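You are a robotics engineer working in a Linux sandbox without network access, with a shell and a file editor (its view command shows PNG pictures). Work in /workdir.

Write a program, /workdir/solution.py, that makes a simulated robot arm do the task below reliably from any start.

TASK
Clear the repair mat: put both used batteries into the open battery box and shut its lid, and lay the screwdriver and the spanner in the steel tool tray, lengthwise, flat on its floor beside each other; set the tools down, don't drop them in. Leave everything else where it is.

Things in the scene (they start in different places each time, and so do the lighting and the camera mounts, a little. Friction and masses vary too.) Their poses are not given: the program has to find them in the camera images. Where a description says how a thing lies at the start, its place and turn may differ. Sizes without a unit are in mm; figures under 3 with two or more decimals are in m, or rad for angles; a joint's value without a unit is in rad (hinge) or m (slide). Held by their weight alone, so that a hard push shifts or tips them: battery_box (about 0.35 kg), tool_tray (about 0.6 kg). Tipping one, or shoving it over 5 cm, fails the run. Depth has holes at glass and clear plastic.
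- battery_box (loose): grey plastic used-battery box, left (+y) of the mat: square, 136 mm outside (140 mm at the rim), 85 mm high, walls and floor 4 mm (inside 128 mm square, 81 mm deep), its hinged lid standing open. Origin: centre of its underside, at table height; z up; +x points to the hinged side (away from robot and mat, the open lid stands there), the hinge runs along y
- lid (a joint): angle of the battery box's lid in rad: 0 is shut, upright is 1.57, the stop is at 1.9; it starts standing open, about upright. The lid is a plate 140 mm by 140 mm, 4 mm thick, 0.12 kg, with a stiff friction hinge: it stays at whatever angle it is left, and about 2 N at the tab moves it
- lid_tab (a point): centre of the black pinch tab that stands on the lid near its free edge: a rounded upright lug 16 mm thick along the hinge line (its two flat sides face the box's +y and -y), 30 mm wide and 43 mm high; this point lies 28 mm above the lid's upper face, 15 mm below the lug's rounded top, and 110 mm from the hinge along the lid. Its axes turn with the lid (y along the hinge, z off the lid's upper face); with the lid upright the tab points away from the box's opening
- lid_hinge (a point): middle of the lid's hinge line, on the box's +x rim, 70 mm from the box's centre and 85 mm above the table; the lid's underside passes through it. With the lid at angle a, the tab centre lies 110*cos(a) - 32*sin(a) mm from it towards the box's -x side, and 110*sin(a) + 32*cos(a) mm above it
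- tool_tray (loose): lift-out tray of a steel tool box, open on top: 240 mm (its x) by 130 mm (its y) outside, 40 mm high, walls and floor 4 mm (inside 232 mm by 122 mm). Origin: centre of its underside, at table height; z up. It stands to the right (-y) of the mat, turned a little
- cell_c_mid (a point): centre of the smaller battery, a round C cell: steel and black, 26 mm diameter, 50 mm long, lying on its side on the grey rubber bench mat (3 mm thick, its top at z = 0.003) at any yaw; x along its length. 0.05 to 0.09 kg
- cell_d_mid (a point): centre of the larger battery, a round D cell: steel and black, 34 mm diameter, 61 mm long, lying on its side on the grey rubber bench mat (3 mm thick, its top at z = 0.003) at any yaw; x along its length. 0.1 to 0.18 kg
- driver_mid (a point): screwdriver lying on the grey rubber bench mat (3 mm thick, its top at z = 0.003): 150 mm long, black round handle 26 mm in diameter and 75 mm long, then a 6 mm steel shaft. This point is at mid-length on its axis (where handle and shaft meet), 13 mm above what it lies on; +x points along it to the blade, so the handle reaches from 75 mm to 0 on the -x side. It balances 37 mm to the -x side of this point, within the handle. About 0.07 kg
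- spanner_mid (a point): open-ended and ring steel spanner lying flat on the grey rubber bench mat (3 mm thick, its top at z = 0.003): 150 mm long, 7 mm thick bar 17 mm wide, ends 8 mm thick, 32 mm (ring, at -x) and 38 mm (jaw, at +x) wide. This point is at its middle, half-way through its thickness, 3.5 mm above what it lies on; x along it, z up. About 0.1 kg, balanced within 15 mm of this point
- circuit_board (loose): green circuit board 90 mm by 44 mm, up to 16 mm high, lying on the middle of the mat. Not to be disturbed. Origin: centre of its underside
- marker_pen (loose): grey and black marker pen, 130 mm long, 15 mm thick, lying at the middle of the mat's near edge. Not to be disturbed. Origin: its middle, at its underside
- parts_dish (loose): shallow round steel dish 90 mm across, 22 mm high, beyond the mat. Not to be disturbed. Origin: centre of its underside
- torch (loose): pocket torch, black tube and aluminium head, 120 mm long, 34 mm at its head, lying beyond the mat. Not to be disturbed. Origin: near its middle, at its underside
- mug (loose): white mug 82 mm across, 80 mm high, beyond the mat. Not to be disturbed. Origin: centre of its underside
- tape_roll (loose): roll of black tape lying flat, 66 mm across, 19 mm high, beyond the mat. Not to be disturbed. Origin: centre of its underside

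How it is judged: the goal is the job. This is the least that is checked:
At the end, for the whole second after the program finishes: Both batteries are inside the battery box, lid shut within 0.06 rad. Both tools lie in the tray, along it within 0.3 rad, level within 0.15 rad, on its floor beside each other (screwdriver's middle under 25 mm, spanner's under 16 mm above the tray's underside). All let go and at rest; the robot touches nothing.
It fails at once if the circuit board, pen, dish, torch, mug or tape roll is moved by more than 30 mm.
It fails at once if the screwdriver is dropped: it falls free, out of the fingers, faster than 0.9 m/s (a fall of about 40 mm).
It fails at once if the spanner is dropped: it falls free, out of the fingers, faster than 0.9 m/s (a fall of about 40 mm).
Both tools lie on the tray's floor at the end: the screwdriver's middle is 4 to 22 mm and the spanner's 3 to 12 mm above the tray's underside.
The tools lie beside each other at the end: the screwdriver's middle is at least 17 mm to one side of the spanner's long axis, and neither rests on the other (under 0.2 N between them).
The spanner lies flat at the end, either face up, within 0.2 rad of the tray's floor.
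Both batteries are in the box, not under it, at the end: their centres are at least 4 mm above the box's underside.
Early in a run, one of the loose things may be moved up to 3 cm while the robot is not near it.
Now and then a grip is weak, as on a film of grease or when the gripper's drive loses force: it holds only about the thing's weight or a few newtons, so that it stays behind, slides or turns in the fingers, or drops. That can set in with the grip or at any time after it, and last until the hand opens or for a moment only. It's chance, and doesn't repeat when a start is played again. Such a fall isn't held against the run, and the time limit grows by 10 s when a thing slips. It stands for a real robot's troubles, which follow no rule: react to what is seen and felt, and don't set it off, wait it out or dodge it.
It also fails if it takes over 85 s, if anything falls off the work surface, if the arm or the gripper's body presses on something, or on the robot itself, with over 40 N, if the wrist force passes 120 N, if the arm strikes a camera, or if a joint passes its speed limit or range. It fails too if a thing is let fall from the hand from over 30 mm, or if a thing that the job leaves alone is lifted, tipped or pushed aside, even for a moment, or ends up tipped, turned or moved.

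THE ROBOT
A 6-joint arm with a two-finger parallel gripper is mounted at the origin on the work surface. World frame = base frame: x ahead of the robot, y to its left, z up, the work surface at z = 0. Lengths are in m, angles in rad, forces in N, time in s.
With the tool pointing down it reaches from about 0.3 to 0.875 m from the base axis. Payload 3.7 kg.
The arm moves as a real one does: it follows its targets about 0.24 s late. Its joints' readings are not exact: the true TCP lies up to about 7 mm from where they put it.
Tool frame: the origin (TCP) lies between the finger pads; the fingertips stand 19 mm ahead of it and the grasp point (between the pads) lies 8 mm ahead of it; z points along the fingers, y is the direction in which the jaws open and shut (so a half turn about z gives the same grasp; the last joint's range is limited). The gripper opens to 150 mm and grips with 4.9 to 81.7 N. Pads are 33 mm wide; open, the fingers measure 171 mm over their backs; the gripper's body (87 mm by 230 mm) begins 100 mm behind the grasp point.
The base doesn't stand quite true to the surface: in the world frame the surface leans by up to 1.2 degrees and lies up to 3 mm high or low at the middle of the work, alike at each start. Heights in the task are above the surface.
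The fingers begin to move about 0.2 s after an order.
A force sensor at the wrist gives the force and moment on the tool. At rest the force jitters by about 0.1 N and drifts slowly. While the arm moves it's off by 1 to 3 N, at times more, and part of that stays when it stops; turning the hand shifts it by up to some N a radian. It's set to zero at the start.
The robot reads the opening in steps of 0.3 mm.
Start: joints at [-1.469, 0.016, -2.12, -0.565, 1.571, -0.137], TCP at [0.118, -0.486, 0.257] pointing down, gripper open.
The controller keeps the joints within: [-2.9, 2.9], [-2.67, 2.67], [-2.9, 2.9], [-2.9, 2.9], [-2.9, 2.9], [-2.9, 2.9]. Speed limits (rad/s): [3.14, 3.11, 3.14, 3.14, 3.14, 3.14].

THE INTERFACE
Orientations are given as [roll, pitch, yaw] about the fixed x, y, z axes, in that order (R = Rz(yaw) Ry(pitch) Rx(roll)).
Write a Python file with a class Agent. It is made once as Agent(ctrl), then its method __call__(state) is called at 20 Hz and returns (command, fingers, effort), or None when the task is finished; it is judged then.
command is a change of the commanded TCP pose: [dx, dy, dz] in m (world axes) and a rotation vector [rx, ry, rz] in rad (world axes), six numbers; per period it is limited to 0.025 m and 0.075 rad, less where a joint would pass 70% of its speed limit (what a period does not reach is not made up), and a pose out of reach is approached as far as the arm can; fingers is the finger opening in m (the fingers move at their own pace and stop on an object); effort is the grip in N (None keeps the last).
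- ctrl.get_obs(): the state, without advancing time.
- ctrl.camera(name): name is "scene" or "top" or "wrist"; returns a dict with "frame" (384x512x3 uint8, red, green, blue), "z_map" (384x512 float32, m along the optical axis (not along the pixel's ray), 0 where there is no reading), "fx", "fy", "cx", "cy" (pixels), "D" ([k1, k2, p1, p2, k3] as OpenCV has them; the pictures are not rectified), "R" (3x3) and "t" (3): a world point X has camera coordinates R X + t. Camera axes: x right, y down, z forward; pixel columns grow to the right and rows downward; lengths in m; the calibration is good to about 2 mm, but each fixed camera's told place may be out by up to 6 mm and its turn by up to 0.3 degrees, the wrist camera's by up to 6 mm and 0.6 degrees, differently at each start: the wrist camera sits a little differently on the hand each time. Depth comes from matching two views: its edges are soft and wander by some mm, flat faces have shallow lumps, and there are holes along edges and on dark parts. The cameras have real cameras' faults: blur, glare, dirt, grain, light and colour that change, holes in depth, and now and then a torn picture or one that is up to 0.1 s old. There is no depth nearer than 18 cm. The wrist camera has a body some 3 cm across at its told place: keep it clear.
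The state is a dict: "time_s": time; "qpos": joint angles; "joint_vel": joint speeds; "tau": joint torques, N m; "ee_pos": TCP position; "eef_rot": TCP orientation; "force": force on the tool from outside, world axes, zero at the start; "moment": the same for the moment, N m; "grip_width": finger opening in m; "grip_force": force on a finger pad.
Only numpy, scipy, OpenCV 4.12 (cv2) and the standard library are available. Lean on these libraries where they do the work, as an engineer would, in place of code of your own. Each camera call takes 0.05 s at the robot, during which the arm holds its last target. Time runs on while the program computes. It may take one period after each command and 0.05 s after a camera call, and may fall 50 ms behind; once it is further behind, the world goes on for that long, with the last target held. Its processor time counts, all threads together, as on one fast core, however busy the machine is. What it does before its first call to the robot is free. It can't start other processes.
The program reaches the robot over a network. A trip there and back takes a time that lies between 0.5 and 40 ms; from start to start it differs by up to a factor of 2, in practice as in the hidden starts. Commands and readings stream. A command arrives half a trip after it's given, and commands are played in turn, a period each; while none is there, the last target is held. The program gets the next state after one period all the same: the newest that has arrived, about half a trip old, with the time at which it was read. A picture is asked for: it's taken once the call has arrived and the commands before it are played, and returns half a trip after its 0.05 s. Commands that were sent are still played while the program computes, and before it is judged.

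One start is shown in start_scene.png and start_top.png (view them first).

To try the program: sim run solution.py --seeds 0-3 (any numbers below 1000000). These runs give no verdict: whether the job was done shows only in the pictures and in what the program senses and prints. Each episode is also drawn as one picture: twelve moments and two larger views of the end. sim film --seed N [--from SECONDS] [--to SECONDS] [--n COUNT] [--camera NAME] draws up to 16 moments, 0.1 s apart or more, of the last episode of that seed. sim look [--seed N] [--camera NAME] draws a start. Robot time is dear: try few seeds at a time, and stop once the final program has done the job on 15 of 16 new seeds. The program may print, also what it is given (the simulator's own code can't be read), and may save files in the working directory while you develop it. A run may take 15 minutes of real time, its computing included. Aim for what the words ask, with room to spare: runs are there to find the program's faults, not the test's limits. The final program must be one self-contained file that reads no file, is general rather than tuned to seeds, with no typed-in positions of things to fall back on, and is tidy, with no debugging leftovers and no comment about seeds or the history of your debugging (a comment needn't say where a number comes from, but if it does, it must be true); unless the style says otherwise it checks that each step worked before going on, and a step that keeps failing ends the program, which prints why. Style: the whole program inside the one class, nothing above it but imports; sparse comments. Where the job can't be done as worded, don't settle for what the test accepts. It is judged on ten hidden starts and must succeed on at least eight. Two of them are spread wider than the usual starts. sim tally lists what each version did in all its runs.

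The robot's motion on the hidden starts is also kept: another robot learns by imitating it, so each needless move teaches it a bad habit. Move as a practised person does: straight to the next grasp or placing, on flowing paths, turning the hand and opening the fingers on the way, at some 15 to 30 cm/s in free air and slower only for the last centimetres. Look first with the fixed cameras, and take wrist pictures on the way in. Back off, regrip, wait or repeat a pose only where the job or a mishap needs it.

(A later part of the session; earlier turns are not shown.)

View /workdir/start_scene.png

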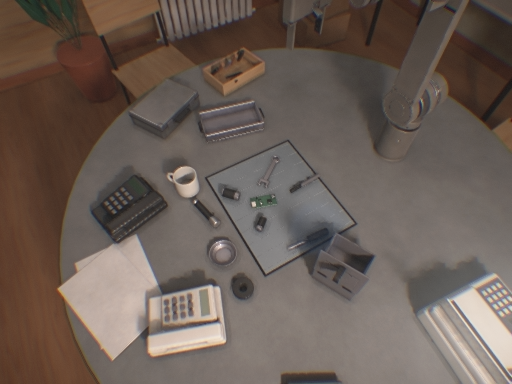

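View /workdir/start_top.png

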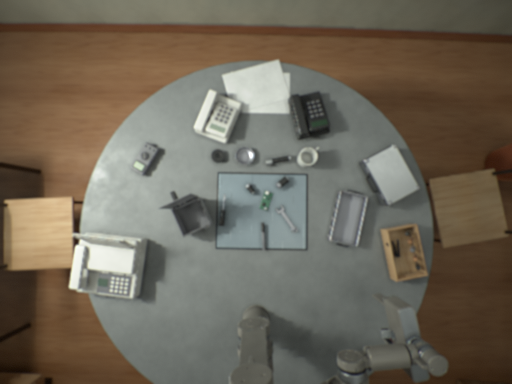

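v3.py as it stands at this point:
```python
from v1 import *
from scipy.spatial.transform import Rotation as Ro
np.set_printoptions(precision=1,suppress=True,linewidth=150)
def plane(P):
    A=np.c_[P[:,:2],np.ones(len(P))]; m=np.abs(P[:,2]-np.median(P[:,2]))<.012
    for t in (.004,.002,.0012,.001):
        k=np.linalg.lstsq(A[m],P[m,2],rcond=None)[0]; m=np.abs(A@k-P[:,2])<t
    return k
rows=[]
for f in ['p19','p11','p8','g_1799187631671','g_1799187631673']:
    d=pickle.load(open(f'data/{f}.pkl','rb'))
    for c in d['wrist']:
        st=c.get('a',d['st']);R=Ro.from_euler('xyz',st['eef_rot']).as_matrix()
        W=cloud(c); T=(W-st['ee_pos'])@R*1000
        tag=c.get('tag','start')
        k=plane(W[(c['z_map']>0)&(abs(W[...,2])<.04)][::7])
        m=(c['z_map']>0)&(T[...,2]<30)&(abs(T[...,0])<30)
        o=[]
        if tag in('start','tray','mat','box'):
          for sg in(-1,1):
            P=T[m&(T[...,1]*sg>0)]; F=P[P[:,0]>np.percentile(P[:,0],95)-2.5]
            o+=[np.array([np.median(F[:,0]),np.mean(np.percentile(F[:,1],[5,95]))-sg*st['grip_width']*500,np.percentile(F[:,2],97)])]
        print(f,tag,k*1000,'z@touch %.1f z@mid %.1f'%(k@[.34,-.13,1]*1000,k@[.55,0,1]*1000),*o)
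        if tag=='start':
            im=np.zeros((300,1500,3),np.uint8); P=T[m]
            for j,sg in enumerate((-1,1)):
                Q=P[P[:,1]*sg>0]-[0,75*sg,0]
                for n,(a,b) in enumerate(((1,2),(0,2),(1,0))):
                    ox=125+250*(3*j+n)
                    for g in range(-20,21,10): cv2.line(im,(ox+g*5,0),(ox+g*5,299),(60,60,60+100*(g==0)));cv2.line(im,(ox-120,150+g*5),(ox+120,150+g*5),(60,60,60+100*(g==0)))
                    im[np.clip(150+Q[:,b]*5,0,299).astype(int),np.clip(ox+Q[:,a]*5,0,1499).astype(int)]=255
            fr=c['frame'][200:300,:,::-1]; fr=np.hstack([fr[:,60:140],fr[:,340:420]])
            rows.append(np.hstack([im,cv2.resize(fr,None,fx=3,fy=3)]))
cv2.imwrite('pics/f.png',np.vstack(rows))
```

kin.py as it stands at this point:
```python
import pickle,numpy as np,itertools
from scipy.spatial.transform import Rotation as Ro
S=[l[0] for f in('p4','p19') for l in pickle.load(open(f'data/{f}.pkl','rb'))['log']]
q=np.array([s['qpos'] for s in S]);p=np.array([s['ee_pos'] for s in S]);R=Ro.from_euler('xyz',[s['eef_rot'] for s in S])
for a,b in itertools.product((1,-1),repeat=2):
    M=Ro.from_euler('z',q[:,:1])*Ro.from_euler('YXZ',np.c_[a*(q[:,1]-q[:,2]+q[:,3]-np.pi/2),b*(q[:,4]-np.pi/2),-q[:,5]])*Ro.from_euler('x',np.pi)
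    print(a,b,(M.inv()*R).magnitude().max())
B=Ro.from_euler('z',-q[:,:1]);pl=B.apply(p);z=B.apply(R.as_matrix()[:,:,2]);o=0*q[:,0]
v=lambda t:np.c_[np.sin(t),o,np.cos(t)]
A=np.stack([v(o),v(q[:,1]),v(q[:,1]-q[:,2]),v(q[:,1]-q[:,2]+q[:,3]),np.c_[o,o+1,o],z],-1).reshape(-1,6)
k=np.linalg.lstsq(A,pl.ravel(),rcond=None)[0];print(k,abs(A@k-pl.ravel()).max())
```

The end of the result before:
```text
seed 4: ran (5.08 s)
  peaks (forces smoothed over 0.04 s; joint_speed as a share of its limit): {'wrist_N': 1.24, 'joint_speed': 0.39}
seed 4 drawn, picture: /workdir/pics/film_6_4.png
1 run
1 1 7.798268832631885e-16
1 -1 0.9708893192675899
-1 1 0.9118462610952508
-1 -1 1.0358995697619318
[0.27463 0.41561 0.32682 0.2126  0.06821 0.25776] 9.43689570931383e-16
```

```bash
cd /workdir; cat > solution.py <<'E'
import itertools

import cv2
import numpy as np
from scipy import ndimage
from scipy.spatial.transform import Rotation


class Agent:
    """Clears the repair mat: tools into the tray, cells into the box, lid shut.

    A thing's pose is a 4x4 frame on the floor under its balance point, x along it.
    A hand pose is [x, y, z, yaw, pitch, roll], with zero pitch and roll pointing down.
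    """

    DT = 0.05
    SPEED, ACCEL, TURN_RATE, JOINT_RATE = 0.30, 0.9, 1.25, 1.8
    TIP, GRASP, PAD, FINGER = 0.019, 0.008, 0.0165, 0.0105
    ELBOW_MAX, WRIST_MAX = 2.84, 2.7
    TRIES = 4
    COARSE, FINE = 0.004, 0.002
    MAP_ORIGIN, MAP_SHAPE = np.array([0.16, -0.7]), (200, 350)
    MAT_SIZE = (0.35, 0.43)
    TOOLS, CELLS = ("spanner", "driver"), ("cell_d", "cell_c")
    # rear end, front end, width at the grasp, height
    SIZE = {
        "cell_d": (-0.0305, 0.0305, 0.034, 0.034),
        "driver": (-0.0375, 0.1125, 0.026, 0.026),
        "cell_c": (-0.025, 0.025, 0.026, 0.026),
        "pen": (-0.065, 0.065, 0.015, 0.015),
        "board": (-0.045, 0.045, 0.044, 0.007),
        "spanner": (-0.075, 0.075, 0.017, 0.007),
    }
    # half length and half width to the middle of the rim, height
    RIM = {"tray": (0.118, 0.063, 0.040), "box": (0.067, 0.067, 0.085)}

    def __init__(self, ctrl):
        cv2.setNumThreads(1)
        self.ctrl = ctrl
        self.rays, self.pose, self.seen_at = {}, {}, {}
        self.outline, self.distance, self.templates = {}, {}, {}
        for name in self.SIZE:
            self.build_model(name)
        self.lid = None
        self.held = None
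        self.stowed, self.unchecked = set(), set()
        self.opening, self.effort = 0.15, 25.0
        self.forces = []
        self.script = self.run()

    def __call__(self, state):
        self.state = state
        self.forces = self.forces[-11:] + [state["force"]]
        try:
            return next(self.script), self.opening, self.effort
        except StopIteration:
            print("Done: tools in the tray, batteries in the box, lid shut.")
        except RuntimeError as reason:
            print("Stopped:", reason)
        return None

    # ---- the job

    def run(self):
        self.target = self.hand_pose(self.hand())
        self.survey()
        tries = dict.fromkeys(self.TOOLS + self.CELLS, 0)
        while len(self.stowed) < len(tries) or self.unchecked:
            todo = [name for name in tries if name not in self.stowed]
            if not todo:
                yield from self.find(min(self.unchecked))
                continue
            name = min(todo, key=self.priority)
            tries[name] += 1
            if tries[name] > self.TRIES:
                raise RuntimeError(f"could not put the {name} away in {self.TRIES} tries")
            trouble = (yield from self.pick(name)) or (yield from self.place(name))
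            if trouble:
                print(f"{self.state['time_s']:.1f} s: {name} {trouble}, looking for it again")
                yield from self.find(name)
        for _ in range(self.TRIES):
            if (yield from self.shut_lid()):
                return
            print(f"{self.state['time_s']:.1f} s: lid still open by {self.lid:.2f} rad")
        raise RuntimeError("could not shut the lid")

    def priority(self, name):
        cramped = self.choose_grasp(name)[0] > 6
        return cramped, (self.TOOLS + self.CELLS).index(name)

    def pick(self, name):
        _, style = self.choose_grasp(name)
        slant = 0.2 - 0.8 * style[1]
        trouble = yield from self.travel(lambda: self.grasp(name, *style)[:2], name, 0.165, 0.07, slant)
        if trouble:
            return trouble
        rear, front, width, _ = self.SIZE[name]
        width = front - rear if style[0] % 2 else width
        if not (yield from self.grip(width, 25.0)):
            yield from self.release(max(width, self.state["grip_width"]) + 0.01)
            return "was not gripped"
        self.held = name
        self.in_hand = np.linalg.inv(self.hand_frame(self.target)) @ self.pose[name]
        self.in_hand[1, 3] = 0
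        return None

    def place(self, name):
        home = self.home(name)
        for _ in range(self.TRIES):
            self.slot = None
            height = self.RIM[home][2]
            trouble = yield from self.travel(self.choose_slot, home, height + 0.085, height + 0.015)
            if self.held is None:
                return trouble
            if trouble is None:
                break
            print(f"{self.state['time_s']:.1f} s: {home} {trouble}, trying again")
        else:
            raise RuntimeError(f"could not set the {name} down: the {home} {trouble}")
        laid = self.hand() @ self.in_hand
        self.pose[name] = self.frame(laid[:3, 3], self.yaw(laid))
        self.held = None
        yield from self.release(self.held_width + 0.008)
        self.stowed.add(name)
        if name in self.TOOLS:
            self.unchecked.add(name)
        return None

    def find(self, name):
        """Looks for a thing from above where it was last, then with the fixed cameras."""
        for attempt in range(self.TRIES):
            yield from self.travel(lambda: (self.viewpoint(name, 0.16 + 0.04 * attempt), 0.05))
            yield from self.wait(5)
            points = self.wrist_view()
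            if self.refine(name, points) or (self.search(name, points) and self.refine(name, points)):
                self.review(name)
                return
            self.search(name, self.fixed_view())
        raise RuntimeError(f"cannot find the {name}")

    def shut_lid(self):
        lean = 0.3
        aim = lambda: (self.tab_grasp(self.lid, max(self.lid - np.pi / 2 + lean, -0.2)), 0.045)
        trouble = yield from self.travel(aim, "lid", 0.0, 0.03)
        if not trouble and (yield from self.grip(0.016, 10.0)):
            # The hand turns with the lid while the pull is sideways, then lets the tab pivot.
            angles = np.linspace(self.lid, -0.01, 60)
            for last in (-0.55, -0.45, -0.35, -0.25):
                span = self.target[4] - last
                pitches = self.target[4] - span * np.tanh((self.lid - angles) / span)
                path = np.array([self.tab_grasp(a, p) for a, p in zip(angles, pitches)])
                if self.overreach(path, 0.12) == 0:
                    break
            path += np.linspace(1, 0, len(path))[:, None] * (self.target - path[0])
            yield from self.swing(path)
        yield from self.release(0.04)
        away = self.hand_pose(self.hand_frame(self.target) @ self.frame([0, 0, -0.09]))
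        yield from self.swing(np.linspace(self.target, away, 20), gentle=False)
        yield from self.wait(5)
        if not self.measure_lid(self.wrist_view()) or self.lid > 0.035:
            points = self.fixed_view()
            self.fit_rim("box", points, 0.015)
            if not self.measure_lid(points):
                raise RuntimeError("cannot see the lid")
        return self.lid <= 0.035

    def home(self, name):
        return "tray" if name in self.TOOLS else "box"

    def review(self, name):
        """Decides from a thing's measured pose whether it has been put away."""
        home = self.home(name)
        local = np.linalg.inv(self.pose[home]) @ self.pose[name]
        good = np.all(np.abs(local[:2, 3]) < self.RIM[home][:2])
        if name in self.TOOLS:
            good = good and abs(local[1, 0]) < 0.2 and abs(local[2, 0]) < 0.1 and local[2, 3] < 0.009
            for other in self.stowed.intersection(self.TOOLS) - {name}:
                good = good and self.gap_to(other, self.shape(name)).min() > 0.001
        (self.stowed.add if good else self.stowed.discard)(name)
        self.unchecked.discard(name)

    # ---- geometry

    @staticmethod
    def frame(position, yaw=0.0, pitch=0.0, roll=0.0):
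        frame = np.eye(4)
        frame[:3, :3] = Rotation.from_euler("ZYX", [yaw, pitch, roll]).as_matrix()
        frame[:3, 3] = position
        return frame

    @staticmethod
    def yaw(frame):
        return np.arctan2(frame[1, 0], frame[0, 0])

    @staticmethod
    def to_world(frame, points):
        return np.einsum("ij,...j->...i", frame[:3, :3], points) + frame[:3, 3]

    @staticmethod
    def to_local(frame, points):
        return np.einsum("ji,...j->...i", frame[:3, :3], points - frame[:3, 3])

    def flat(self, frame, points):
        x, y = points[:, 0] - frame[0, 3], points[:, 1] - frame[1, 3]
        c, s = np.cos(self.yaw(frame)), np.sin(self.yaw(frame))
        return c * x + s * y, c * y - s * x

    def on_floor(self, x, y, yaw, level=0.0):
        a, b, c = self.plane
        return self.frame([x, y, a * x + b * y + c + level], 0, -a, b) @ self.frame([0, 0, 0], yaw)

    def hand(self):
        return self.frame(self.state["ee_pos"], *self.state["eef_rot"][::-1])

    def hand_frame(self, pose):
        return self.frame(pose[:3], pose[3], pose[4], pose[5] + np.pi)

    def hand_pose(self, frame):
        """The yaw is unwrapped about the arm's bearing, so that it follows the last joint."""
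        yaw, pitch, roll = Rotation.from_matrix(frame[:3, :3] * [1, -1, -1]).as_euler("ZYX")
        bearing = np.arctan2(frame[1, 3], frame[0, 3])
        return np.r_[frame[:3, 3], bearing + (yaw - bearing + np.pi) % (2 * np.pi) - np.pi, pitch, roll]

    @staticmethod
    def joints(poses):
        """Inverse kinematics; link lengths were fitted to the arm's joint and TCP readings."""
        base, upper, fore, wrist, side, tool = 0.27463, 0.41561, 0.32682, 0.2126, 0.06821, 0.25776
        turn = Rotation.from_euler("ZYX", poses[:, 3:])
        x, y, z = (poses[:, :3] + turn.apply([0, 0, tool])).T
        out = np.sqrt(np.maximum(x * x + y * y - side * side, 1e-6))
        q1 = np.arctan2(y, x) - np.arctan2(side, out)
        a, b, c = (Rotation.from_euler("z", -q1[:, None]) * turn).as_euler("YXZ").T
        out, up = out - wrist * np.cos(a), z - base + wrist * np.sin(a)
        bend = np.arccos(np.clip((out**2 + up**2 - upper**2 - fore**2) / (2 * upper * fore), -1, 1))
        q2 = np.arctan2(out, up) - np.arctan2(fore * np.sin(bend), upper + fore * np.cos(bend))
        return np.c_[q1, q2, -bend, a + np.pi / 2 - q2 - bend, b + np.pi / 2, -c]

    def overreach(self, poses, spare=0.0):
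        q = np.abs(self.joints(np.atleast_2d(poses)))
        return max(0, q[:, 2].max() + spare - self.ELBOW_MAX, 0.4 - q[:, 2].min(), q[:, 3:].max() - self.WRIST_MAX)

    # ---- models of the things

    def build_model(self, name):
        x, y = np.mgrid[-140:141, -140:141] * 0.001
        rear, front, width, height = self.SIZE[name]
        within = (x >= rear) & (x <= front)
        if name == "board":
            relief = height * (within & (abs(y) <= width / 2))
        elif name == "spanner":
            bar = (abs(x) < 0.048) & (abs(y) <= width / 2)
            ring = abs(np.hypot(x + 0.059, y) - 0.0125) < 0.0036
            jaw = (x > 0.044) & within & (abs(y) < 0.0191) & ((x < 0.057) | (abs(y) > 0.009))
            relief = height * (bar | ring | jaw)
        else:
            r = width / 2
            relief = (r + np.sqrt(np.maximum(r * r - y * y, 0))) * ((abs(y) < r) & (abs(x) <= -rear))
            relief[within & (x > -rear) & (abs(y) < 0.003)] = r + 0.003
        relief = relief.astype(np.float32)
        distance = (ndimage.distance_transform_edt(relief == 0) * 0.001).astype(np.float32)
        edge = cv2.findContours((relief > 0).astype(np.uint8), cv2.RETR_EXTERNAL, cv2.CHAIN_APPROX_NONE)[0][0]
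        edge = (edge[::4, 0, ::-1] - 140) * 0.001
        self.outline[name] = np.c_[edge, np.full(len(edge), 0.016 if name == "board" else height)]
        self.distance[name] = distance
        for cell, count, blur in ((self.COARSE, 48, 3.0), (self.FINE, 120, 1.2)):
            half = int((front + 0.016) / cell)
            layers = cv2.GaussianBlur(relief, (0, 0), blur), (distance < 0.009).astype(np.float32)
            turned = []
            for yaw in np.arange(count) * 2 * np.pi / count:
                warp = cv2.getRotationMatrix2D((140, 140), np.degrees(yaw), 0.001 / cell)
                warp[:, 2] += half - 140
                turned.append([cv2.warpAffine(layer, warp, (2 * half + 1,) * 2) for layer in layers])
            self.templates[name, cell] = turned

    def gap_to(self, name, points):
        """Distance, seen from above, from points to a thing or to a container's rim."""
        x, y = self.flat(self.pose[name], points)
        if name in self.RIM:
            return abs(np.maximum(abs(x) - self.RIM[name][0], abs(y) - self.RIM[name][1]))
        i, j = (np.clip(v * 1000 + 140.5, 0, 280).astype(int) for v in (x, y))
        return self.distance[name][i, j]

    def on_lid(self, angle, points):
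        """Box coordinates of points given in the shut lid's axes, from its hinge."""
        return self.to_world(self.frame([0.07, 0, 0.085], 0, angle), np.asarray(points))

    def shape(self, name):
        if name == "lid":
            plate = np.mgrid[-0.14:0:10j, -0.07:0.07:10j, 0.002:0.002:1j].reshape(3, -1).T
            tab = np.mgrid[-0.125:-0.095:2j, -0.008:0.008:2j, 0.02:0.045:2j].reshape(3, -1).T
            return self.to_world(self.pose["box"], self.on_lid(self.lid, np.r_[plate, tab]))
        if name in self.RIM:
            t, one = np.linspace(-1, 1, 21), np.ones(21)
            ring = np.c_[np.r_[t, t, one, -one], np.r_[one, -one, t, t], np.ones(84)]
            return self.to_world(self.pose[name], ring * np.subtract(self.RIM[name], [0.003, 0.003, 0]))
        return self.to_world(self.pose[name], self.outline[name])

    def obstacles(self, centre, radius, but=None):
        points = np.vstack([self.clutter] + [self.shape(n) for n in (*self.pose, "lid") if n != but])
        return points[np.hypot(*(points[:, :2] - centre[:2]).T) < radius]

    # ---- seeing

    def cloud(self, picture, camera):
        if camera not in self.rays:
            pixels = np.mgrid[:384, :512][::-1].reshape(2, -1).T.astype(np.float32)
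            rays = cv2.undistortPoints(pixels[:, None], *self.lens(picture))[:, 0]
            self.rays[camera] = np.c_[rays, np.ones(len(rays), np.float32)]
        depth = picture["z_map"].ravel()
        points = (self.rays[camera] * depth[:, None]).astype(np.float32)
        to_world = np.c_[picture["R"].T, -picture["R"].T @ picture["t"]]
        return cv2.transform(points[None], to_world)[0].compress(depth > 0, axis=0)

    @staticmethod
    def lens(picture):
        matrix = [[picture["fx"], 0, picture["cx"]], [0, picture["fy"], picture["cy"]], [0, 0, 1]]
        return np.array(matrix, float), np.array(picture["D"], float)

    @staticmethod
    def grid(points, origin, shape, cell):
        """Mean height in each cell, and which cells hold a reading."""
        i, j = (np.rint((points[:, k] - origin[k]) / cell).astype(int) for k in (0, 1))
        inside = (i >= 0) & (j >= 0) & (i < shape[0]) & (j < shape[1])
        index = (i * shape[1] + j)[inside]
        count = np.bincount(index, minlength=shape[0] * shape[1]).reshape(shape)
        total = np.bincount(index, points[inside, 2], count.size).reshape(shape)
        return (total / np.maximum(count, 1)).astype(np.float32), (count > 0).astype(np.float32)

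    @staticmethod
    def smooth(height, known, sigma):
        weight = cv2.GaussianBlur(known, (0, 0), sigma)
        known, total = (weight > 0.08).astype(np.float32), cv2.GaussianBlur(height * known, (0, 0), sigma)
        return known * total / np.maximum(weight, 0.08), known

    @staticmethod
    def above(points, plane):
        points = points.copy()
        points[:, 2] -= plane[0] * points[:, 0] + plane[1] * points[:, 1] + plane[2]
        return points

    def fixed_view(self):
        """Both fixed cameras fused into points (x, y, height above the table)."""
        maps = []
        for camera in ("scene", "top"):
            pictures = [self.ctrl.camera(camera) for _ in range(3)]
            depths = np.array([picture["z_map"] for picture in pictures])
            points = self.cloud({**pictures[0], "z_map": depths.sum(0) / np.maximum((depths > 0).sum(0), 1)}, camera)
            reach = np.hypot(points[:, 0], points[:, 1])
            table = points[(abs(points[:, 2]) < 0.03) & (points[:, 0] > 0.2) & (reach < 0.85)][::5]
            keep = table
            for band in (0.008, 0.004, 0.003):
                self.plane = np.linalg.lstsq(np.c_[keep[:, :2], np.ones(len(keep))], keep[:, 2], rcond=None)[0]
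                keep = table[abs(self.above(table, self.plane)[:, 2]) < band]
            points = self.above(points, self.plane)
            maps.append(points[(abs(points[:, 2] - 0.11) < 0.125) & (points[:, 0] > 0.2) & (reach < 1.0)])
        scene, top = (self.smooth(*self.map(p[p[:, 2] < 0.045]), 1.0)[0].clip(0.004, None) for p in maps)
        match = cv2.matchTemplate(top, scene[8:-8, 8:-8], cv2.TM_CCOEFF)
        maps[0][:, :2] += (self.peak(match) - 8) * self.COARSE
        return np.vstack(maps)

    def map(self, points):
        return self.grid(points, self.MAP_ORIGIN, self.MAP_SHAPE, self.COARSE)

    @staticmethod
    def peak(scores):
        """Index of the maximum, refined between samples."""
        best = np.unravel_index(scores.argmax(), scores.shape)
        index = np.array(best, float)
        for axis, k in enumerate(best):
            if 0 < k < scores.shape[axis] - 1:
                a, b, c = scores[best[:axis] + (slice(k - 1, k + 2),) + best[axis + 1:]]
                index[axis] += 0.5 * (c - a) / max(2 * b - a - c, 1e-12)
        return index

    def survey(self):
        self.calibrate_wrist()
        points = self.fixed_view()
        for name, side in (("box", 1), ("tray", -1)):
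            self.locate_container(name, points[points[:, 1] * side > 0])
        if not self.measure_lid(points):
            raise RuntimeError("cannot see the lid")

        size = np.array(self.MAT_SIZE)
        step = np.pad(np.ones((size / self.COARSE).astype(int), np.float32), 6)
        floor = self.smooth(*self.map(points[abs(points[:, 2]) < 0.006]), 3.0)[0]
        corner = self.peak(cv2.matchTemplate(floor, step, cv2.TM_CCOEFF)) + 6
        mat = self.MAP_ORIGIN + corner * self.COARSE + size / 2
        on_mat = points[np.all(abs(points[:, :2] - mat) < size / 2 + 0.07, axis=1)]
        level = np.median(on_mat[np.all(abs(on_mat[:, :2] - mat) < size / 2, axis=1), 2])
        on_mat[:, 2] -= level
        left = list(self.SIZE)
        while left:
            # The flat board and spanner resemble each other: the better fit claims its place first.
            rivals = left if len(left) == 2 else left[:1]
            fits = {n: self.match(n, self.unexplained(on_mat, n), mat, size / 2, self.COARSE) for n in rivals}
            name = max(fits, key=lambda n: fits[n][1])
            self.pose[name] = self.on_floor(*fits[name][0], level)
            left.remove(name)

        height = ndimage.grey_opening(self.smooth(*self.map(points), 0.6)[0], 2)
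        cells = np.argwhere(height[::2, ::2] > 0.012) * 2
        tall = np.c_[self.MAP_ORIGIN + cells * self.COARSE, height[tuple(cells.T)]]
        x, y = self.flat(self.pose["box"], tall)
        tall = self.unexplained(tall[(abs(x - 0.03) > 0.13) | (abs(y) > 0.1)], margin=0.014)
        self.clutter = self.above(tall, -self.plane)

    def calibrate_wrist(self):
        """Finds the wrist camera's mounting error from where it sees the open finger pads."""
        hand, errors = self.hand(), []
        for _ in range(3):
            picture = self.ctrl.camera("wrist")
            self.wrist_lens = self.lens(picture)
            self.mount = np.r_[np.c_[picture["R"], picture["t"]], [[0, 0, 0, 1]]] @ hand
            near = {**picture, "z_map": picture["z_map"] * (picture["z_map"] < 0.24)}
            points = self.to_local(hand, self.cloud(near, "wrist"))
            corners = []
            for side in (-1, 1):
                x, y, z = points[(points[:, 1] * side > 0) & (abs(points[:, 0]) < 0.03)].T
                if np.sum(abs(x) < 0.009) < 50:
                    continue
                inner = np.median(y[abs(x) < 0.009])
                face = (abs(y - inner - side * 0.005) < 0.002) & (x > 0)
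                if face.sum() < 20:
                    continue
                front, end = np.median(x[face]), np.percentile(z[face], 97)
                along, across = np.meshgrid(end + np.linspace(-0.007, 0.008, 61), front - np.linspace(0.005, 0.027, 40))
                u, v, _ = self.project(np.c_[across.ravel(), np.full(across.size, inner), along.ravel()])
                green = ndimage.map_coordinates(picture["frame"][..., 1], [v, u], float, order=1)
                edge = ndimage.gaussian_filter1d(green.reshape(along.shape), 5, order=1).argmax(1)
                corners.append([front, inner, np.median(along[0, edge])])
            if len(corners) == 2:
                errors.append(np.mean(corners, axis=0) - [0.0155, 0, 0.0142])
        if not errors:
            raise RuntimeError("the wrist camera cannot see the fingers")
        self.mount_error = np.median(errors, axis=0)

    def project(self, in_hand):
        points = self.to_world(self.mount, in_hand)
        u, v = cv2.projectPoints(points, np.zeros(3), np.zeros(3), *self.wrist_lens)[0][:, 0].T
        return u, v, points[:, 2]

    def in_view(self, name):
        """Share of a thing in the part of the wrist picture that the fingers leave free."""
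        u, v, depth = self.project(self.to_local(self.hand(), self.shape(name)) + self.mount_error)
        return np.mean((depth > 0.185) & (u > 5) & (u < 507) & (v > 5) & (v < np.where(u > 390, 310, 212)))

    def wrist_view(self):
        """A wrist picture as points (x, y, height above the surface seen in it)."""
        picture = self.ctrl.camera("wrist")
        depth, kernel = picture["z_map"], np.ones((3, 3), np.uint8)
        jump = cv2.dilate(depth, kernel) - cv2.erode(np.where(depth > 0, depth, np.float32(9)), kernel)
        shift = picture["t"] + self.mount[:3, :3] @ self.mount_error
        points = self.cloud({**picture, "t": shift, "z_map": depth * (jump < 0.025)}, "wrist")
        to_hand = np.linalg.inv(self.mount) @ np.r_[np.c_[picture["R"], shift], [[0, 0, 0, 1]]]
        if len(points) < 5000:
            return points[:0]
        x, y, z = cv2.transform(points[None], to_hand[:3])[0].T
        own = (abs(x) < 0.022) & (abs(y) < self.state["grip_width"] / 2 + 0.018) & (z < 0.026)
        if self.held:
            own |= (x < self.SIZE[self.held][1] + 0.02) & (abs(y) < 0.035) & (z < 0.035)
        points = points.compress(~own, axis=0)

        # Slopes between nearby cells ignore the steps from table to mat to tray floor.
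        low = self.above(points[::5], self.plane)
        height, known = self.grid(low[abs(low[:, 2]) < 0.03], self.state["ee_pos"][:2] - 0.25, (50, 50), 0.01)
        if known.sum() > 100:
            for axis, (h, k) in enumerate(((height, known), (height.T, known.T))):
                rise = (h[3:] - h[:-3])[k[3:] * k[:-3] > 0]
                rise = rise[abs(rise - np.median(rise)) < 0.0008]
                if len(rise) > 50:
                    self.plane[axis] += rise.mean() / 0.03
            self.plane[2] += np.percentile(self.above(points[::5], self.plane)[abs(low[:, 2]) < 0.03, 2], 40)
        return self.above(points, self.plane)

    def unexplained(self, points, but=None, margin=0.005):
        for name in self.pose:
            if name not in (but, self.held):
                points = points[self.gap_to(name, points) > margin + 0.003 * (name in self.RIM)]
        return points

    def match(self, name, points, centre, radius, cell, turns=None):
        """Fits a thing's relief to the points: (x, y, yaw), quality of fit, share of it seen."""
        templates = self.templates[name, cell]
        turns = np.arange(len(templates)) if turns is None else turns
        side = len(templates[0][0])
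        span = (np.ones(2) * radius / cell).astype(int)
        height, known = self.grid(points, centre - (span + side // 2) * cell, 2 * span + side, cell)
        height, known = self.smooth(height, known, 0.55)
        height = height.clip(-0.001, self.SIZE[name][3] + 0.008)
        gains = []
        for turn in turns:
            relief, region = templates[turn % len(templates)]
            gains.append(2 * cv2.matchTemplate(height, relief, cv2.TM_CCORR)
                         - cv2.matchTemplate(height * height, region, cv2.TM_CCORR))
        gains = np.array(gains)
        k, i, j = np.unravel_index(gains.argmax(), gains.shape)
        energy = templates[turns[k] % len(templates)][0] ** 2
        seen = np.sum(energy * known[i:i + side, j:j + side])
        best = self.peak(gains)
        place = *(centre + (best[1:] - span) * cell), (turns[0] + best[0]) * 2 * np.pi / len(templates)
        return place, gains.max() / max(seen, 1e-9), seen / energy.sum()

    @staticmethod
    def around(points, centre, radius):
        near = (abs(points[:, 0] - np.float32(centre[0])) < radius) & (abs(points[:, 1] - np.float32(centre[1])) < radius)
        return points.compress(near, axis=0)

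    def floor_level(self, points, centre, radius, share):
        height = self.around(points, centre, radius)[:, 2]
        height = height[abs(height) < 0.008]
        return np.percentile(height, share) if len(height) > 40 else None

    def refine(self, name, points):
        """Updates a thing's pose from a wrist view; tells whether it was recognised."""
        if name == "lid":
            return self.measure_lid(points)
        if name in self.RIM:
            return self.fit_rim(name, points, 0.008)
        centre = self.pose[name][:2, 3]
        points = self.unexplained(self.around(points, centre, self.SIZE[name][1] + 0.06)[::2], name)
        level = self.floor_level(points, centre, 0.05, 50)
        if level is None:
            return False
        raised = points - np.float32([0, 0, level])
        (*centre, yaw), _, _ = self.match(name, raised, centre, 0.048, self.COARSE)
        turns = int(round(yaw * 60 / np.pi)) + np.arange(-3, 4)
        place, quality, seen = self.match(name, raised, np.array(centre), 0.009, self.FINE, turns)
        if quality < 0.7 or seen < 0.35:
            return False
        self.pose[name] = self.on_floor(*place, level)
        beside = self.floor_level(points[self.gap_to(name, points) > 0.005], place, 0.035, 65)
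        self.pose[name] = self.on_floor(*place, level if beside is None else beside)
        return True

    def search(self, name, points):
        """Looks for a strayed thing anywhere in a view."""
        taken = cv2.dilate(self.map(self.clutter)[1], np.ones((5, 5), np.uint8))
        cells = np.rint((points[:, :2] - self.MAP_ORIGIN) / self.COARSE).T
        free = ndimage.map_coordinates(taken, cells, order=0, cval=1) == 0
        points = self.unexplained(points[free & (points[:, 2] < 0.06)], name)
        floor = self.smooth(*self.map(points[points[:, 2] < 0.007]), 8.0)[0]
        points[:, 2] -= ndimage.map_coordinates(floor, ((points[:, :2] - self.MAP_ORIGIN) / self.COARSE).T, order=0)
        half = np.array(self.MAP_SHAPE) * self.COARSE / 2
        place, quality, seen = self.match(name, points, self.MAP_ORIGIN + half, half, self.COARSE)
        if quality < 0.4 or seen < 0.35:
            return False
        self.pose[name] = self.on_floor(*place)
        return True

    def locate_container(self, name, points):
        length, width, height = self.RIM[name]
        rim = self.map(points[(points[:, 2] > 0.5 * height) & (points[:, 2] < height + 0.012)])[1]
        tall = self.map(points[(points[:, 2] > 0.015) & (points[:, 2] < 0.13)])[1]
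        x, y = np.mgrid[-38:39, -38:39] * self.COARSE
        yaws = np.arange(-18, 18) * np.pi / 36
        scores = []
        for yaw in yaws:
            c, s = np.cos(yaw), np.sin(yaw)
            out = np.maximum(abs(c * x + s * y) - length, abs(c * y - s * x) - width)
            wall, hollow = (abs(out) < 0.005).astype(np.float32), (out < -0.015).astype(np.float32)
            scores.append(cv2.filter2D(rim, -1, wall / wall.sum()) - cv2.filter2D(tall, -1, hollow / hollow.sum()))
        best = self.peak(np.array(scores))
        self.pose[name] = self.on_floor(*(self.MAP_ORIGIN + best[1:] * self.COARSE), yaws[0] + best[0] * np.pi / 36)
        if np.max(scores) < 0.3 or not self.fit_rim(name, points, 0.02):
            raise RuntimeError(f"cannot find the {name}")
        if name == "box":
            x, y = self.flat(self.pose[name], self.around(points[points[:, 2] > 0.13], self.pose[name][:2, 3], 0.11))
            if len(x) == 0:
                raise RuntimeError("cannot see the lid")
            quarter = np.rint(np.arctan2(np.median(y), np.median(x)) / (np.pi / 2))
            self.pose[name] = self.pose[name] @ self.frame([0, 0, 0], quarter * np.pi / 2)

    def fit_rim(self, name, points, band):
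        length, width, height = self.RIM[name]
        pose = self.pose[name]
        points = self.around(points, pose[:2, 3], length + 0.07)
        x, y = self.flat(pose, points)
        floor = points[(abs(x) < length - 0.015) & (abs(y) < width - 0.015) & (abs(points[:, 2]) < 0.009), 2]
        level = np.percentile(floor, 45) - 0.004 if len(floor) > 200 else 0.0
        rim = points[abs(points[:, 2] - level - height) < band]
        if len(rim) < 80:
            return False
        rim = rim[::1 + len(rim) // 1500]
        for scale in (0.03, 0.02, 0.012, 0.008, 0.005, 0.004, 0.004):
            x, y = self.flat(pose, rim)
            end = abs(x) - length > abs(y) - width
            error = np.where(end, abs(x) - length, abs(y) - width)
            nx, ny = np.sign(x) * end, np.sign(y) * ~end
            rows = np.c_[nx, ny, ny * x - nx * y]
            weighted = rows.T / (1 + (error / scale) ** 2) ** 2
            dx, dy, turn = np.linalg.solve(weighted @ rows + np.diag([8, 8, 0.04]), weighted @ error)
            pose = pose @ self.frame([dx, dy, 0], turn)
        fits = abs(error) < 0.006
        if fits.mean() < 0.4 or np.sum(fits & ~end) < 30:
            return False
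        self.pose[name] = self.on_floor(*pose[:2, 3], self.yaw(pose), level)
        return True

    def measure_lid(self, points):
        near = self.around(points, self.pose["box"][:2, 3], 0.18)
        x, y, z = self.to_local(self.pose["box"], self.above(near[near[:, 2] > 0.075], -self.plane)).T
        arm = np.c_[0.07 - x, z - 0.085]
        radius = np.hypot(*arm.T)
        arm = arm[(abs(abs(y) - 0.035) < 0.018) & (radius > 0.03) & (radius < 0.125) & (x < 0.12)]
        if len(arm) < 60:
            return False
        angle = np.median(np.arctan2(arm[:, 1], arm[:, 0]))
        along, off = (arm @ [[np.cos(angle), -np.sin(angle)], [np.sin(angle), np.cos(angle)]]).T
        plate = abs(off) < 0.006
        if plate.mean() < 0.5 or along[plate].std() < 0.012:
            return False
        self.lid = angle + np.polyfit(along[plate], off[plate], 1)[0]
        return True

    # ---- choosing grasps, places and routes

    def clearance(self, local, opening):
        """Distances from points in the tool frame to the fingers with their load, and to the rest of the hand."""
        def gap(centre, half):
            x, y, z = (abs(local[..., k] - centre[k]) - half[k] for k in range(3))
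            outside = np.sqrt(x.clip(0) ** 2 + y.clip(0) ** 2 + z.clip(0) ** 2)
            return (outside + np.maximum(np.maximum(x, y), z).clip(None, 0)).min(axis=-1, initial=1.0)

        fingers = gap([0, 0, -0.036], [self.PAD + 0.002, opening / 2 + self.FINGER, 0.055])
        if self.held:
            load = self.to_world(self.in_hand, self.outline[self.held] * [1, 1, 0])
            low, high = load.min(0) - [0, 0, 0.09], load.max(0)
            fingers = np.minimum(fingers, gap((low + high) / 2, (high - low) / 2))
        body = gap([0, 0, -0.145], [0.044, 0.115, 0.058])
        return fingers, np.minimum(body, gap(np.linalg.inv(self.mount)[:3, 3], [0.02, 0.02, 0.02]))

    def grasp(self, name, quarter, pitch, roll, shift):
        """Hand pose and opening for a grasp, and the room left beside the tighter finger."""
        rear, front, width, height = self.SIZE[name]
        width = front - rear if quarter % 2 else width
        base = self.pose[name] @ self.frame([0, 0, 0], quarter * np.pi / 2)
        if name != "driver" and np.cos(self.yaw(self.pose[name]) - self.chosen_yaw) < 0:
            base = base @ self.frame([0, 0, 0], np.pi)
        x, y, z = self.to_local(base, self.obstacles(base[:, 3], 0.09, name)).T
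        beside = y[abs(x - shift + 0.2 * z.clip(0, 0.04)) < self.PAD + 0.006]
        room = np.array([np.min(s * beside[s * beside > 0], initial=1.0) for s in (1, -1)]) - width / 2 - self.FINGER
        gaps = np.clip(room / 2, 0.002, 0.008)
        opening = width + gaps.sum()
        tips = ((self.TIP - self.GRASP) * np.cos(pitch) + self.PAD * abs(np.sin(pitch))
                + (opening / 2 + self.FINGER) * abs(np.sin(roll)))
        point = [shift, (gaps[0] - gaps[1]) / 2, max(height / 2 - 0.002, tips + (0.0015 if name == "spanner" else 0.0025))]
        hand = base @ self.frame(point, 0, pitch, roll + np.pi) @ self.frame([0, 0, -self.GRASP])
        return self.hand_pose(hand), opening, room.min()

    def choose_grasp(self, name):
        self.chosen_yaw = self.yaw(self.pose[name])
        cell = name in self.CELLS
        points = self.obstacles(self.pose[name][:, 3], 0.25, name)
        points = points[points[:, 2] > 0.05]
        home = self.yaw(self.pose[self.home(name)])
        pitches = (-0.25, 0, -0.45, 0.25) if cell else (0, -0.12, 0.12) if name == "spanner" else (0, -0.25, 0.25)
        rolls = (0,) if name == "spanner" else (0, -0.15, 0.15)
        options = []
        for quarter in (0, 2, 1, 3) if cell else (0, 2):
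            if quarter == 1 and min(options)[0] < 4:
                break
            cramp = lambda shift: 600 * max(0, 0.009 - self.grasp(name, quarter, 0, 0, shift)[2]) + 100 * abs(shift)
            base, shift = (0, 0) if cramp(0) == 0 else min((cramp(s), s) for s in np.linspace(-0.018, 0.018, 7))
            for roll, (rank, pitch) in itertools.product(rolls, enumerate(pitches)):
                pose, opening, _ = self.grasp(name, quarter, pitch, roll, shift)
                body = self.clearance(self.to_local(self.hand_frame(pose), points), opening)[1]
                risk = 300 * max(0, 0.025 - body) + 100 * self.overreach(pose)
                onward = abs(pose[3] - home) if cell else min(abs(pose[3] - home), abs(pose[3] - home + np.pi) + 1)
                cost = base + risk + 0.5 * (abs(pose[3] - self.target[3]) + onward)
                options.append((cost + 0.5 * rank + 10 * abs(roll) + 3 * (quarter % 2), (quarter, pitch, roll, shift)))
                if risk == 0:
                    break
        return min(options)

    def choose_slot(self):
        """Hand pose that lays the held thing to one side of its container, clear of walls and contents."""
        name = self.held
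        home = self.pose[self.home(name)]
        rear, front = self.SIZE[name][:2]
        points = self.obstacles(home[:, 3], 0.17, name).astype(np.float32)
        if name in self.TOOLS:
            middle = self.frame([-(rear + front) / 2, 0, 0]) @ np.linalg.inv(self.in_hand)
            hands = [self.frame([0, 0, 0], turn) @ middle for turn in (0, np.pi)]
            wish = [0, -0.028 if name == "spanner" else 0.026]
        else:
            # Leaning back keeps the wrist camera away from the open lid.
            hands = [self.frame([0, 0, 0], 0, pitch, np.pi) for pitch in (-0.25, -0.12, -0.38)]
            wish = [0, 0.024 if name == "cell_d" else -0.028]
        spots = np.mgrid[-0.032:0.032:7j, -0.036:0.036:19j, 0:0:1j].reshape(3, -1).T
        tips = np.mgrid[-1:1:2j, -1:1:2j, 1:1:1j].reshape(3, -1).T * [self.PAD, self.held_width / 2 + 0.014, self.TIP]
        underside = np.r_[self.to_world(self.in_hand, self.outline[name] * [1, 0.5, 0]), tips]
        options = []
        for k, hand in enumerate(hands):
            if self.slot not in (None, k):
                continue
            hand[2, 3] += 0.0048 - self.to_world(hand, underside)[:, 2].min()
            local = self.to_local(home @ hand, points)[None] - (spots @ hand[:3, :3])[:, None]
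            fingers, body = self.clearance(local.astype(np.float32), self.held_width + 0.008)
            cost = (600 * (0.007 - fingers).clip(0) + 300 * (0.018 - body).clip(0)
                    + 20 * np.hypot(*(spots[:, :2] - wish).T))
            pose = self.hand_pose(home @ self.frame(spots[cost.argmin()]) @ hand)
            cost = cost.min() + 100 * self.overreach(pose) + 0.5 * abs(pose[3] - self.target[3]) + 0.5 * (k > 0)
            options.append((cost, k, pose))
        _, self.slot, pose = min(options)
        return pose, 0.0

    def tab_grasp(self, angle, pitch):
        tab = self.frame(self.on_lid(angle, [-0.11, 0, 0.032]), 0, pitch, np.pi)
        return self.hand_pose(self.pose["box"] @ tab @ self.frame([0, 0, -self.GRASP]))

    def viewpoint(self, name, height):
        spot = self.pose[name][:3, 3]
        points = self.obstacles(spot, 0.35)
        bearing = np.arctan2(spot[1], spot[0])
        for rise, yaw, back in itertools.product((0, 0.06, 0.13), (self.target[3], bearing), (0.06, 0.02)):
            pose = np.array([spot[0] - back * np.cos(yaw), spot[1] - back * np.sin(yaw), height + rise, yaw, 0, 0])
            if not self.overreach(pose) and min(self.clearance(self.to_local(self.hand_frame(pose), points), 0.05)) > 0.025:
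                return pose
        raise RuntimeError(f"the {name} is out of reach")

    def arch(self, goal, top, final, slant, detour, turn_by):
        """Up, across and down with rounded corners, and how far across each pose is."""
        start, rise = self.target, 0.025 * (self.target[2] < 0.06)
        for name, (length, width, height) in self.RIM.items():
            x, y, z = self.to_local(self.pose[name], start[:3])
            if abs(x) < length + 0.03 and abs(y) < width + 0.03:
                rise = max(rise, height + 0.035 - z)
        top = max(top, start[2] + 1.2 * rise, goal[2] + 1.2 * final)
        back = np.array([-slant * np.cos(goal[3]), -slant * np.sin(goal[3]), 1])
        first = np.r_[start[:2], top]
        second = goal[:3] + back * (top - goal[2])
        return start, first, second, rise, back

    def route(self, goal, top, final, slant, subject):
        """The lowest arch to the goal that keeps the hand clear, and each pose's share of the crossing."""
        start, rise = self.target, 0.025 * (self.target[2] < 0.06)
        for name, (length, width, height) in self.RIM.items():
            x, y, z = self.to_local(self.pose[name], start[:3])
            if abs(x) < length + 0.03 and abs(y) < width + 0.03:
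                rise = max(rise, height + 0.035 - z)
        back = np.array([-slant * np.cos(goal[3]), -slant * np.sin(goal[3]), 1])
        leave, arrive = start[:3] + [0, 0, rise], goal[:3] + back * final
        points = self.obstacles((start + goal) / 2, np.hypot(*(goal - start)[:2]) / 2 + 0.2, self.held or subject)
        if subject == "lid":
            points = np.r_[points, self.shape("lid")[:-8]]
        t = np.linspace(0, 1, 25)[1:, None]
        line = lambda a, b: a + t * (b - a)
        bend = lambda a, b, c: line(line(a, b), line(b, c))
        options = []
        for extra, detour, turn_by in itertools.product((0, 0.03, 0.07, 0.13), (0, 0.05), (0.85, 0.55)):
            first = np.r_[start[:2], max(top + extra, start[2] + 1.2 * rise)]
            second = goal[:3] + back * max(top + extra - goal[2], 1.2 * final)
            across = (second - first) * min(0.5, 0.12 / max(np.linalg.norm(second - first), 1e-6))
            middle = np.r_[bend(leave, first, first + across), line(first + across, second - across),
                           bend(second - across, second, arrive)]
            share = np.cumsum(np.linalg.norm(np.diff(np.r_[[leave], middle], axis=0), axis=1) + 1e-9)
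            share = np.r_[np.zeros(25), share / share[-1], np.ones(24)]
            places = np.r_[[start[:3]], line(start[:3], leave), middle, line(arrive, goal[:3])]
            places -= detour * np.sin(np.pi * share[:, None]) ** 2 * self.pose["box"][:3, 0]
            turned = np.minimum(share / turn_by, 1)[:, None]
            turned = (turned + turned * turned * (3 - 2 * turned)) / 2
            path = np.c_[places, start[3:] + turned * (goal - start)[3:]]
            gaps = []
            for pose in path[28:94:3]:
                near = self.around(points[points[:, 2] > pose[2] - 0.07], pose, 0.2)
                gaps.append(min(self.clearance(self.to_local(self.hand_frame(pose), near), 0.05)))
            wanted = np.minimum(0.015, 0.004 + 0.2 * np.minimum(share, 1 - share)[28:94:3])
            shortfall = max(0, np.max(wanted - gaps)) + 0.1 * self.overreach(path, -0.04)
            options.append((shortfall + 0.02 * (extra + detour), len(options), path, share))
            if shortfall == 0:
                break
        return min(options)[2:]

    # ---- moving

    def pace(self, path, speed, gentle):
        """Distance along a path, counting turns as travel, and the speed allowed at each pose."""
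        steps = np.diff(path, axis=0)
        length = np.max([np.linalg.norm(steps[:, :3], axis=1) + 1e-9,
                         np.linalg.norm(steps[:, 3:], axis=1) * self.SPEED / self.TURN_RATE,
                         abs(np.diff(self.joints(path), axis=0)).max(1) * self.SPEED / self.JOINT_RATE], axis=0)
        along = np.r_[0, np.cumsum(length)]
        curve = np.linalg.norm(np.diff(steps[:, :3] / length[:, None], axis=0), axis=1) / length[1:]
        curve *= np.minimum(length[1:], length[:-1]) > 1e-5
        limit = np.r_[speed, np.sqrt(1.6 / (curve + 1e-6)).clip(0.1, speed), speed]
        if gentle:
            limit = np.minimum(limit, 0.03 + 3.0 * (along[-1] - along))
        for k in range(len(length) - 1, -1, -1):
            limit[k] = min(limit[k], np.sqrt(limit[k + 1] ** 2 + 2 * self.ACCEL * length[k]))
        return along, limit

    def advance(self, at, speed, stop, along, limit):
        left = max(stop - at, 0)
        speed = min(speed + self.ACCEL * self.DT, np.interp(at, along, limit), np.sqrt(2 * self.ACCEL * left))
        return at + min(speed * self.DT, left), speed

    def command(self, pose):
        turn = Rotation.from_euler("ZYX", pose[3:]) * Rotation.from_euler("ZYX", self.target[3:]).inv()
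        step = np.r_[pose[:3] - self.target[:3], turn.as_rotvec()]
        excess = max(np.linalg.norm(step[:3]) / 0.024, np.linalg.norm(step[3:]) / 0.074)
        if excess > 1:
            return self.command(self.target + (pose - self.target) * 0.98 / excess)
        self.target = pose
        return step

    def wait(self, periods):
        for _ in range(periods):
            yield np.zeros(6)

    def halt(self):
        """Takes back the part of the command that the lagging arm has not yet followed."""
        pose = self.hand_pose(self.hand())
        for _ in range(4):
            yield self.command(pose)

    def bumped(self, threshold):
        return np.linalg.norm(self.forces[-1] - np.median(self.forces[:8], axis=0)) > threshold

    def swing(self, path, gentle=True):
        along, limit = self.pace(path, 0.16 if gentle else self.SPEED, gentle)
        at = speed = 0.0
        while at < along[-1] - 1e-6:
            if gentle and (self.bumped(25) or self.state["grip_width"] < 0.008):
                yield from self.halt()
                return
            at, speed = self.advance(at, speed, along[-1], along, limit)
            yield self.command(np.array([np.interp(at, along, column) for column in path.T]))
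        yield from self.wait(3 * gentle)

    def travel(self, aim, subject=None, top=0.0, final=0.0, slant=0.0):
        """Moves to aim(), correcting it from wrist pictures of the subject; returns what went wrong, if anything."""
        goal, opening = aim()
        top = max(top, goal[2] + 0.065 * (subject == "lid"))
        path, share = self.route(goal, top, final, slant, subject)
        along, limit = self.pace(path, self.SPEED, subject is not None)
        # How far the hand may go: before two pictures agree, before one is taken close by, and after.
        gates = along[-1] - np.array([final * (0.7 if subject in self.SIZE else 1), 0.4 * final, 0])
        trust = 0 if subject in self.pose else 2
        wanted, correction = np.zeros(6), np.zeros(6)
        at = speed = 0.0
        pause = stalled = settled = 0
        lid_seen = subject != "lid"
        while settled < 2:
            if self.held and self.state["grip_width"] < self.held_width - 0.006:
                self.pose[self.held][:2, 3] = self.state["ee_pos"][:2]
                self.held, gates[:] = None, min(at + speed * speed / (2 * self.ACCEL), along[-1])
                while at < gates[0] - 1e-6:
                    at, speed = self.advance(at, speed, gates[0], along, limit)
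                    yield self.command(self.along_path(path, along, at) + correction * np.interp(at, along, share))
                return "slipped out"
            above_goal = self.state["ee_pos"][2] - goal[2] - correction[2]
            if subject and at > along[-1] - final and self.bumped(7):
                yield from self.halt()
                return None if above_goal < (0.014 if self.held else 0.004) else "is obstructed"
            pause -= 1
            if pause <= 0:
                checks = [n for n in self.unchecked if self.in_view(n) > 0.55 and self.state["ee_pos"][2] > 0.08]
                offset = np.hypot(*(self.state["ee_pos"] - goal[:3] - wanted[:3])[:2])
                due = trust < 2 and offset < (0.06 if trust else 0.2)
                due = due and self.in_view(subject) > (0.25 if stalled or subject in self.RIM else 0.45 if trust else 0.6)
                if not lid_seen and self.state["ee_pos"][2] > 0.16 and self.in_view("lid") > 0.5:
                    lid_seen, pause = self.measure_lid(self.wrist_view()), 5
                    wanted = aim()[0] - goal
                elif due or checks:
                    pause = 5
                    if self.look(subject if due else None, checks, trust > 0 and not stalled):
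                        trust = 2 if offset < 0.06 else 1
                    if due:
                        pose, opening = aim()
                        wanted = pose - goal
            error = wanted - correction
            size = max(np.linalg.norm(error[:3]), 0.15 * np.linalg.norm(error[3:]))
            correction = correction + error * min(0.5, 0.003 / max(size, 1e-9))
            stop = gates[0] if size > 0.006 else gates[trust]
            at, speed = self.advance(at, speed, stop, along, limit)
            stalled = stalled + 1 if speed < 1e-3 else 0
            if stalled > 30:
                return "was not recognised"
            settled += at > along[-1] - 1e-6
            if np.interp(at, along, share) > 0.25:
                self.opening = opening
            yield self.command(self.along_path(path, along, at) + correction * np.interp(at, along, share))
        return None

    @staticmethod
    def along_path(path, along, at):
        return np.array([np.interp(at, along, column) for column in path.T])

    def look(self, subject, checks, strict):
        """Takes a wrist picture; tells whether it shows the subject where the one before did."""
        points = self.wrist_view()
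        for name in checks:
            if self.refine(name, points):
                self.review(name)
        if subject is None:
            return False
        before = self.pose[subject]
        if not self.refine(subject, points):
            return False
        moved = abs(self.to_local(before, self.pose[subject][:3, 3]))
        agrees = subject in self.seen_at and np.all(moved < [0.008, 0.004, 0.003])
        self.seen_at[subject] = self.state["time_s"]
        if strict and not agrees:
            self.pose[subject] = before
            return False
        if subject == "box":
            self.measure_lid(points)
        for name in self.SIZE:
            near = self.gap_to(name, self.pose[subject][None, :3, 3])[0] < 0.06
            if near and name not in (subject, self.held) and self.in_view(name) > 0.4:
                self.refine(name, points)
        return agrees

    def grip(self, width, effort):
        self.opening, self.effort = 0.0, effort
        widths = []
        while len(widths) < 24:
            yield np.zeros(6)
            widths.append(self.state["grip_width"])
            if len(widths) > 4 and self.state["grip_force"] > 0.5 * effort and widths[-2] - widths[-1] < 0.0005:
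                break
            if len(widths) > 10 and widths[-4] - widths[-1] < 0.0005:
                break
        self.held_width = widths[-1]
        return abs(self.held_width - width) < 0.005

    def release(self, opening):
        self.opening = opening
        for _ in range(14):
            yield np.zeros(6)
            if self.state["grip_width"] > min(opening - 0.002, self.held_width + 0.004):
                break
E
python3 - <<'E'
s=open('/workdir/solution.py').read()
a=s.index('    def arch(');b=s.index('    def route(')
open('/workdir/solution.py','w').write(s[:a]+s[b:])
E
cat > off.py <<'E'
import pickle,numpy as np,time,cv2,sys
from solution import Agent
np.set_printoptions(precision=1,suppress=True,linewidth=150)
class C:
    def __init__(s,d): s.d=d; s.n={}; s.w=0
    def camera(s,n):
        if n=='wrist': return s.d[n][s.w]
        s.n[n]=s.n.get(n,-1)+1; return s.d[n][s.n[n]%3]
ims=[]
for f in ['p19','p11','p8','p4','g_1799187631671','g_1799187631673']:
    d=pickle.load(open(f'data/{f}.pkl','rb')); c=C(d); a=Agent(c); a.state=d['st']
    om=a.match; Q={}
    def m(n,*k):
        r=om(n,*k); Q.setdefault(n,[]).append((round(float(r[1]),2),round(float(r[2]),2))); return r
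    a.match=m
    t=time.process_time(); a.survey(); print(f,'t %.2f'%(time.process_time()-t),a.mount_error*1000,'lid %.2f'%a.lid,Q)
    h=a.smooth(*a.map(a.fixed_view()),.55)[0]; im=cv2.resize(cv2.applyColorMap((np.clip((h+.005)/.04,0,1)*255).astype(np.uint8),cv2.COLORMAP_TURBO),None,fx=2.6,fy=2.6)
    for n in [*a.pose,'lid',0]:
        for p in (a.shape(n) if n else a.clutter): cv2.circle(im,tuple((((p[:2]-a.MAP_ORIGIN)/.004+.5)*2.6).astype(int)[::-1].tolist()),1,(255,255,255) if n else (0,0,0),-1)
    ims.append(im)
    a.target=a.hand_pose(a.hand()); t=time.process_time(); print([a.choose_grasp(n) for n in a.TOOLS+a.CELLS],time.process_time()-t)
    for i,w in enumerate(d['wrist']):
        if 'a' not in w or f=='p11': continue
        c.w=i;a.state=w['a'];t=time.process_time();P=a.wrist_view();print(' ',w['tag'],'%.3f'%(time.process_time()-t),a.plane*1000)
        for n in [*a.pose,'lid']:
            if a.in_view(n)>.3:
                Q.clear();k=n if n!='lid' else 'box';b=a.pose[k];t=time.process_time();r=a.refine(n,P);print('     ',n,'%.2f'%a.in_view(n),r,(a.pose[k]-b)[:3,3]*1000,'%.3f %.3f'%(a.yaw(a.pose[k]),a.lid),Q.get(n),'%.3f'%(time.process_time()-t))
cv2.imwrite('pics/f.png',np.vstack([np.hstack(ims[i:i+2]) for i in(0,2,4)]))
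E
OPENBLAS_NUM_THREADS=1 python3 off.py
```

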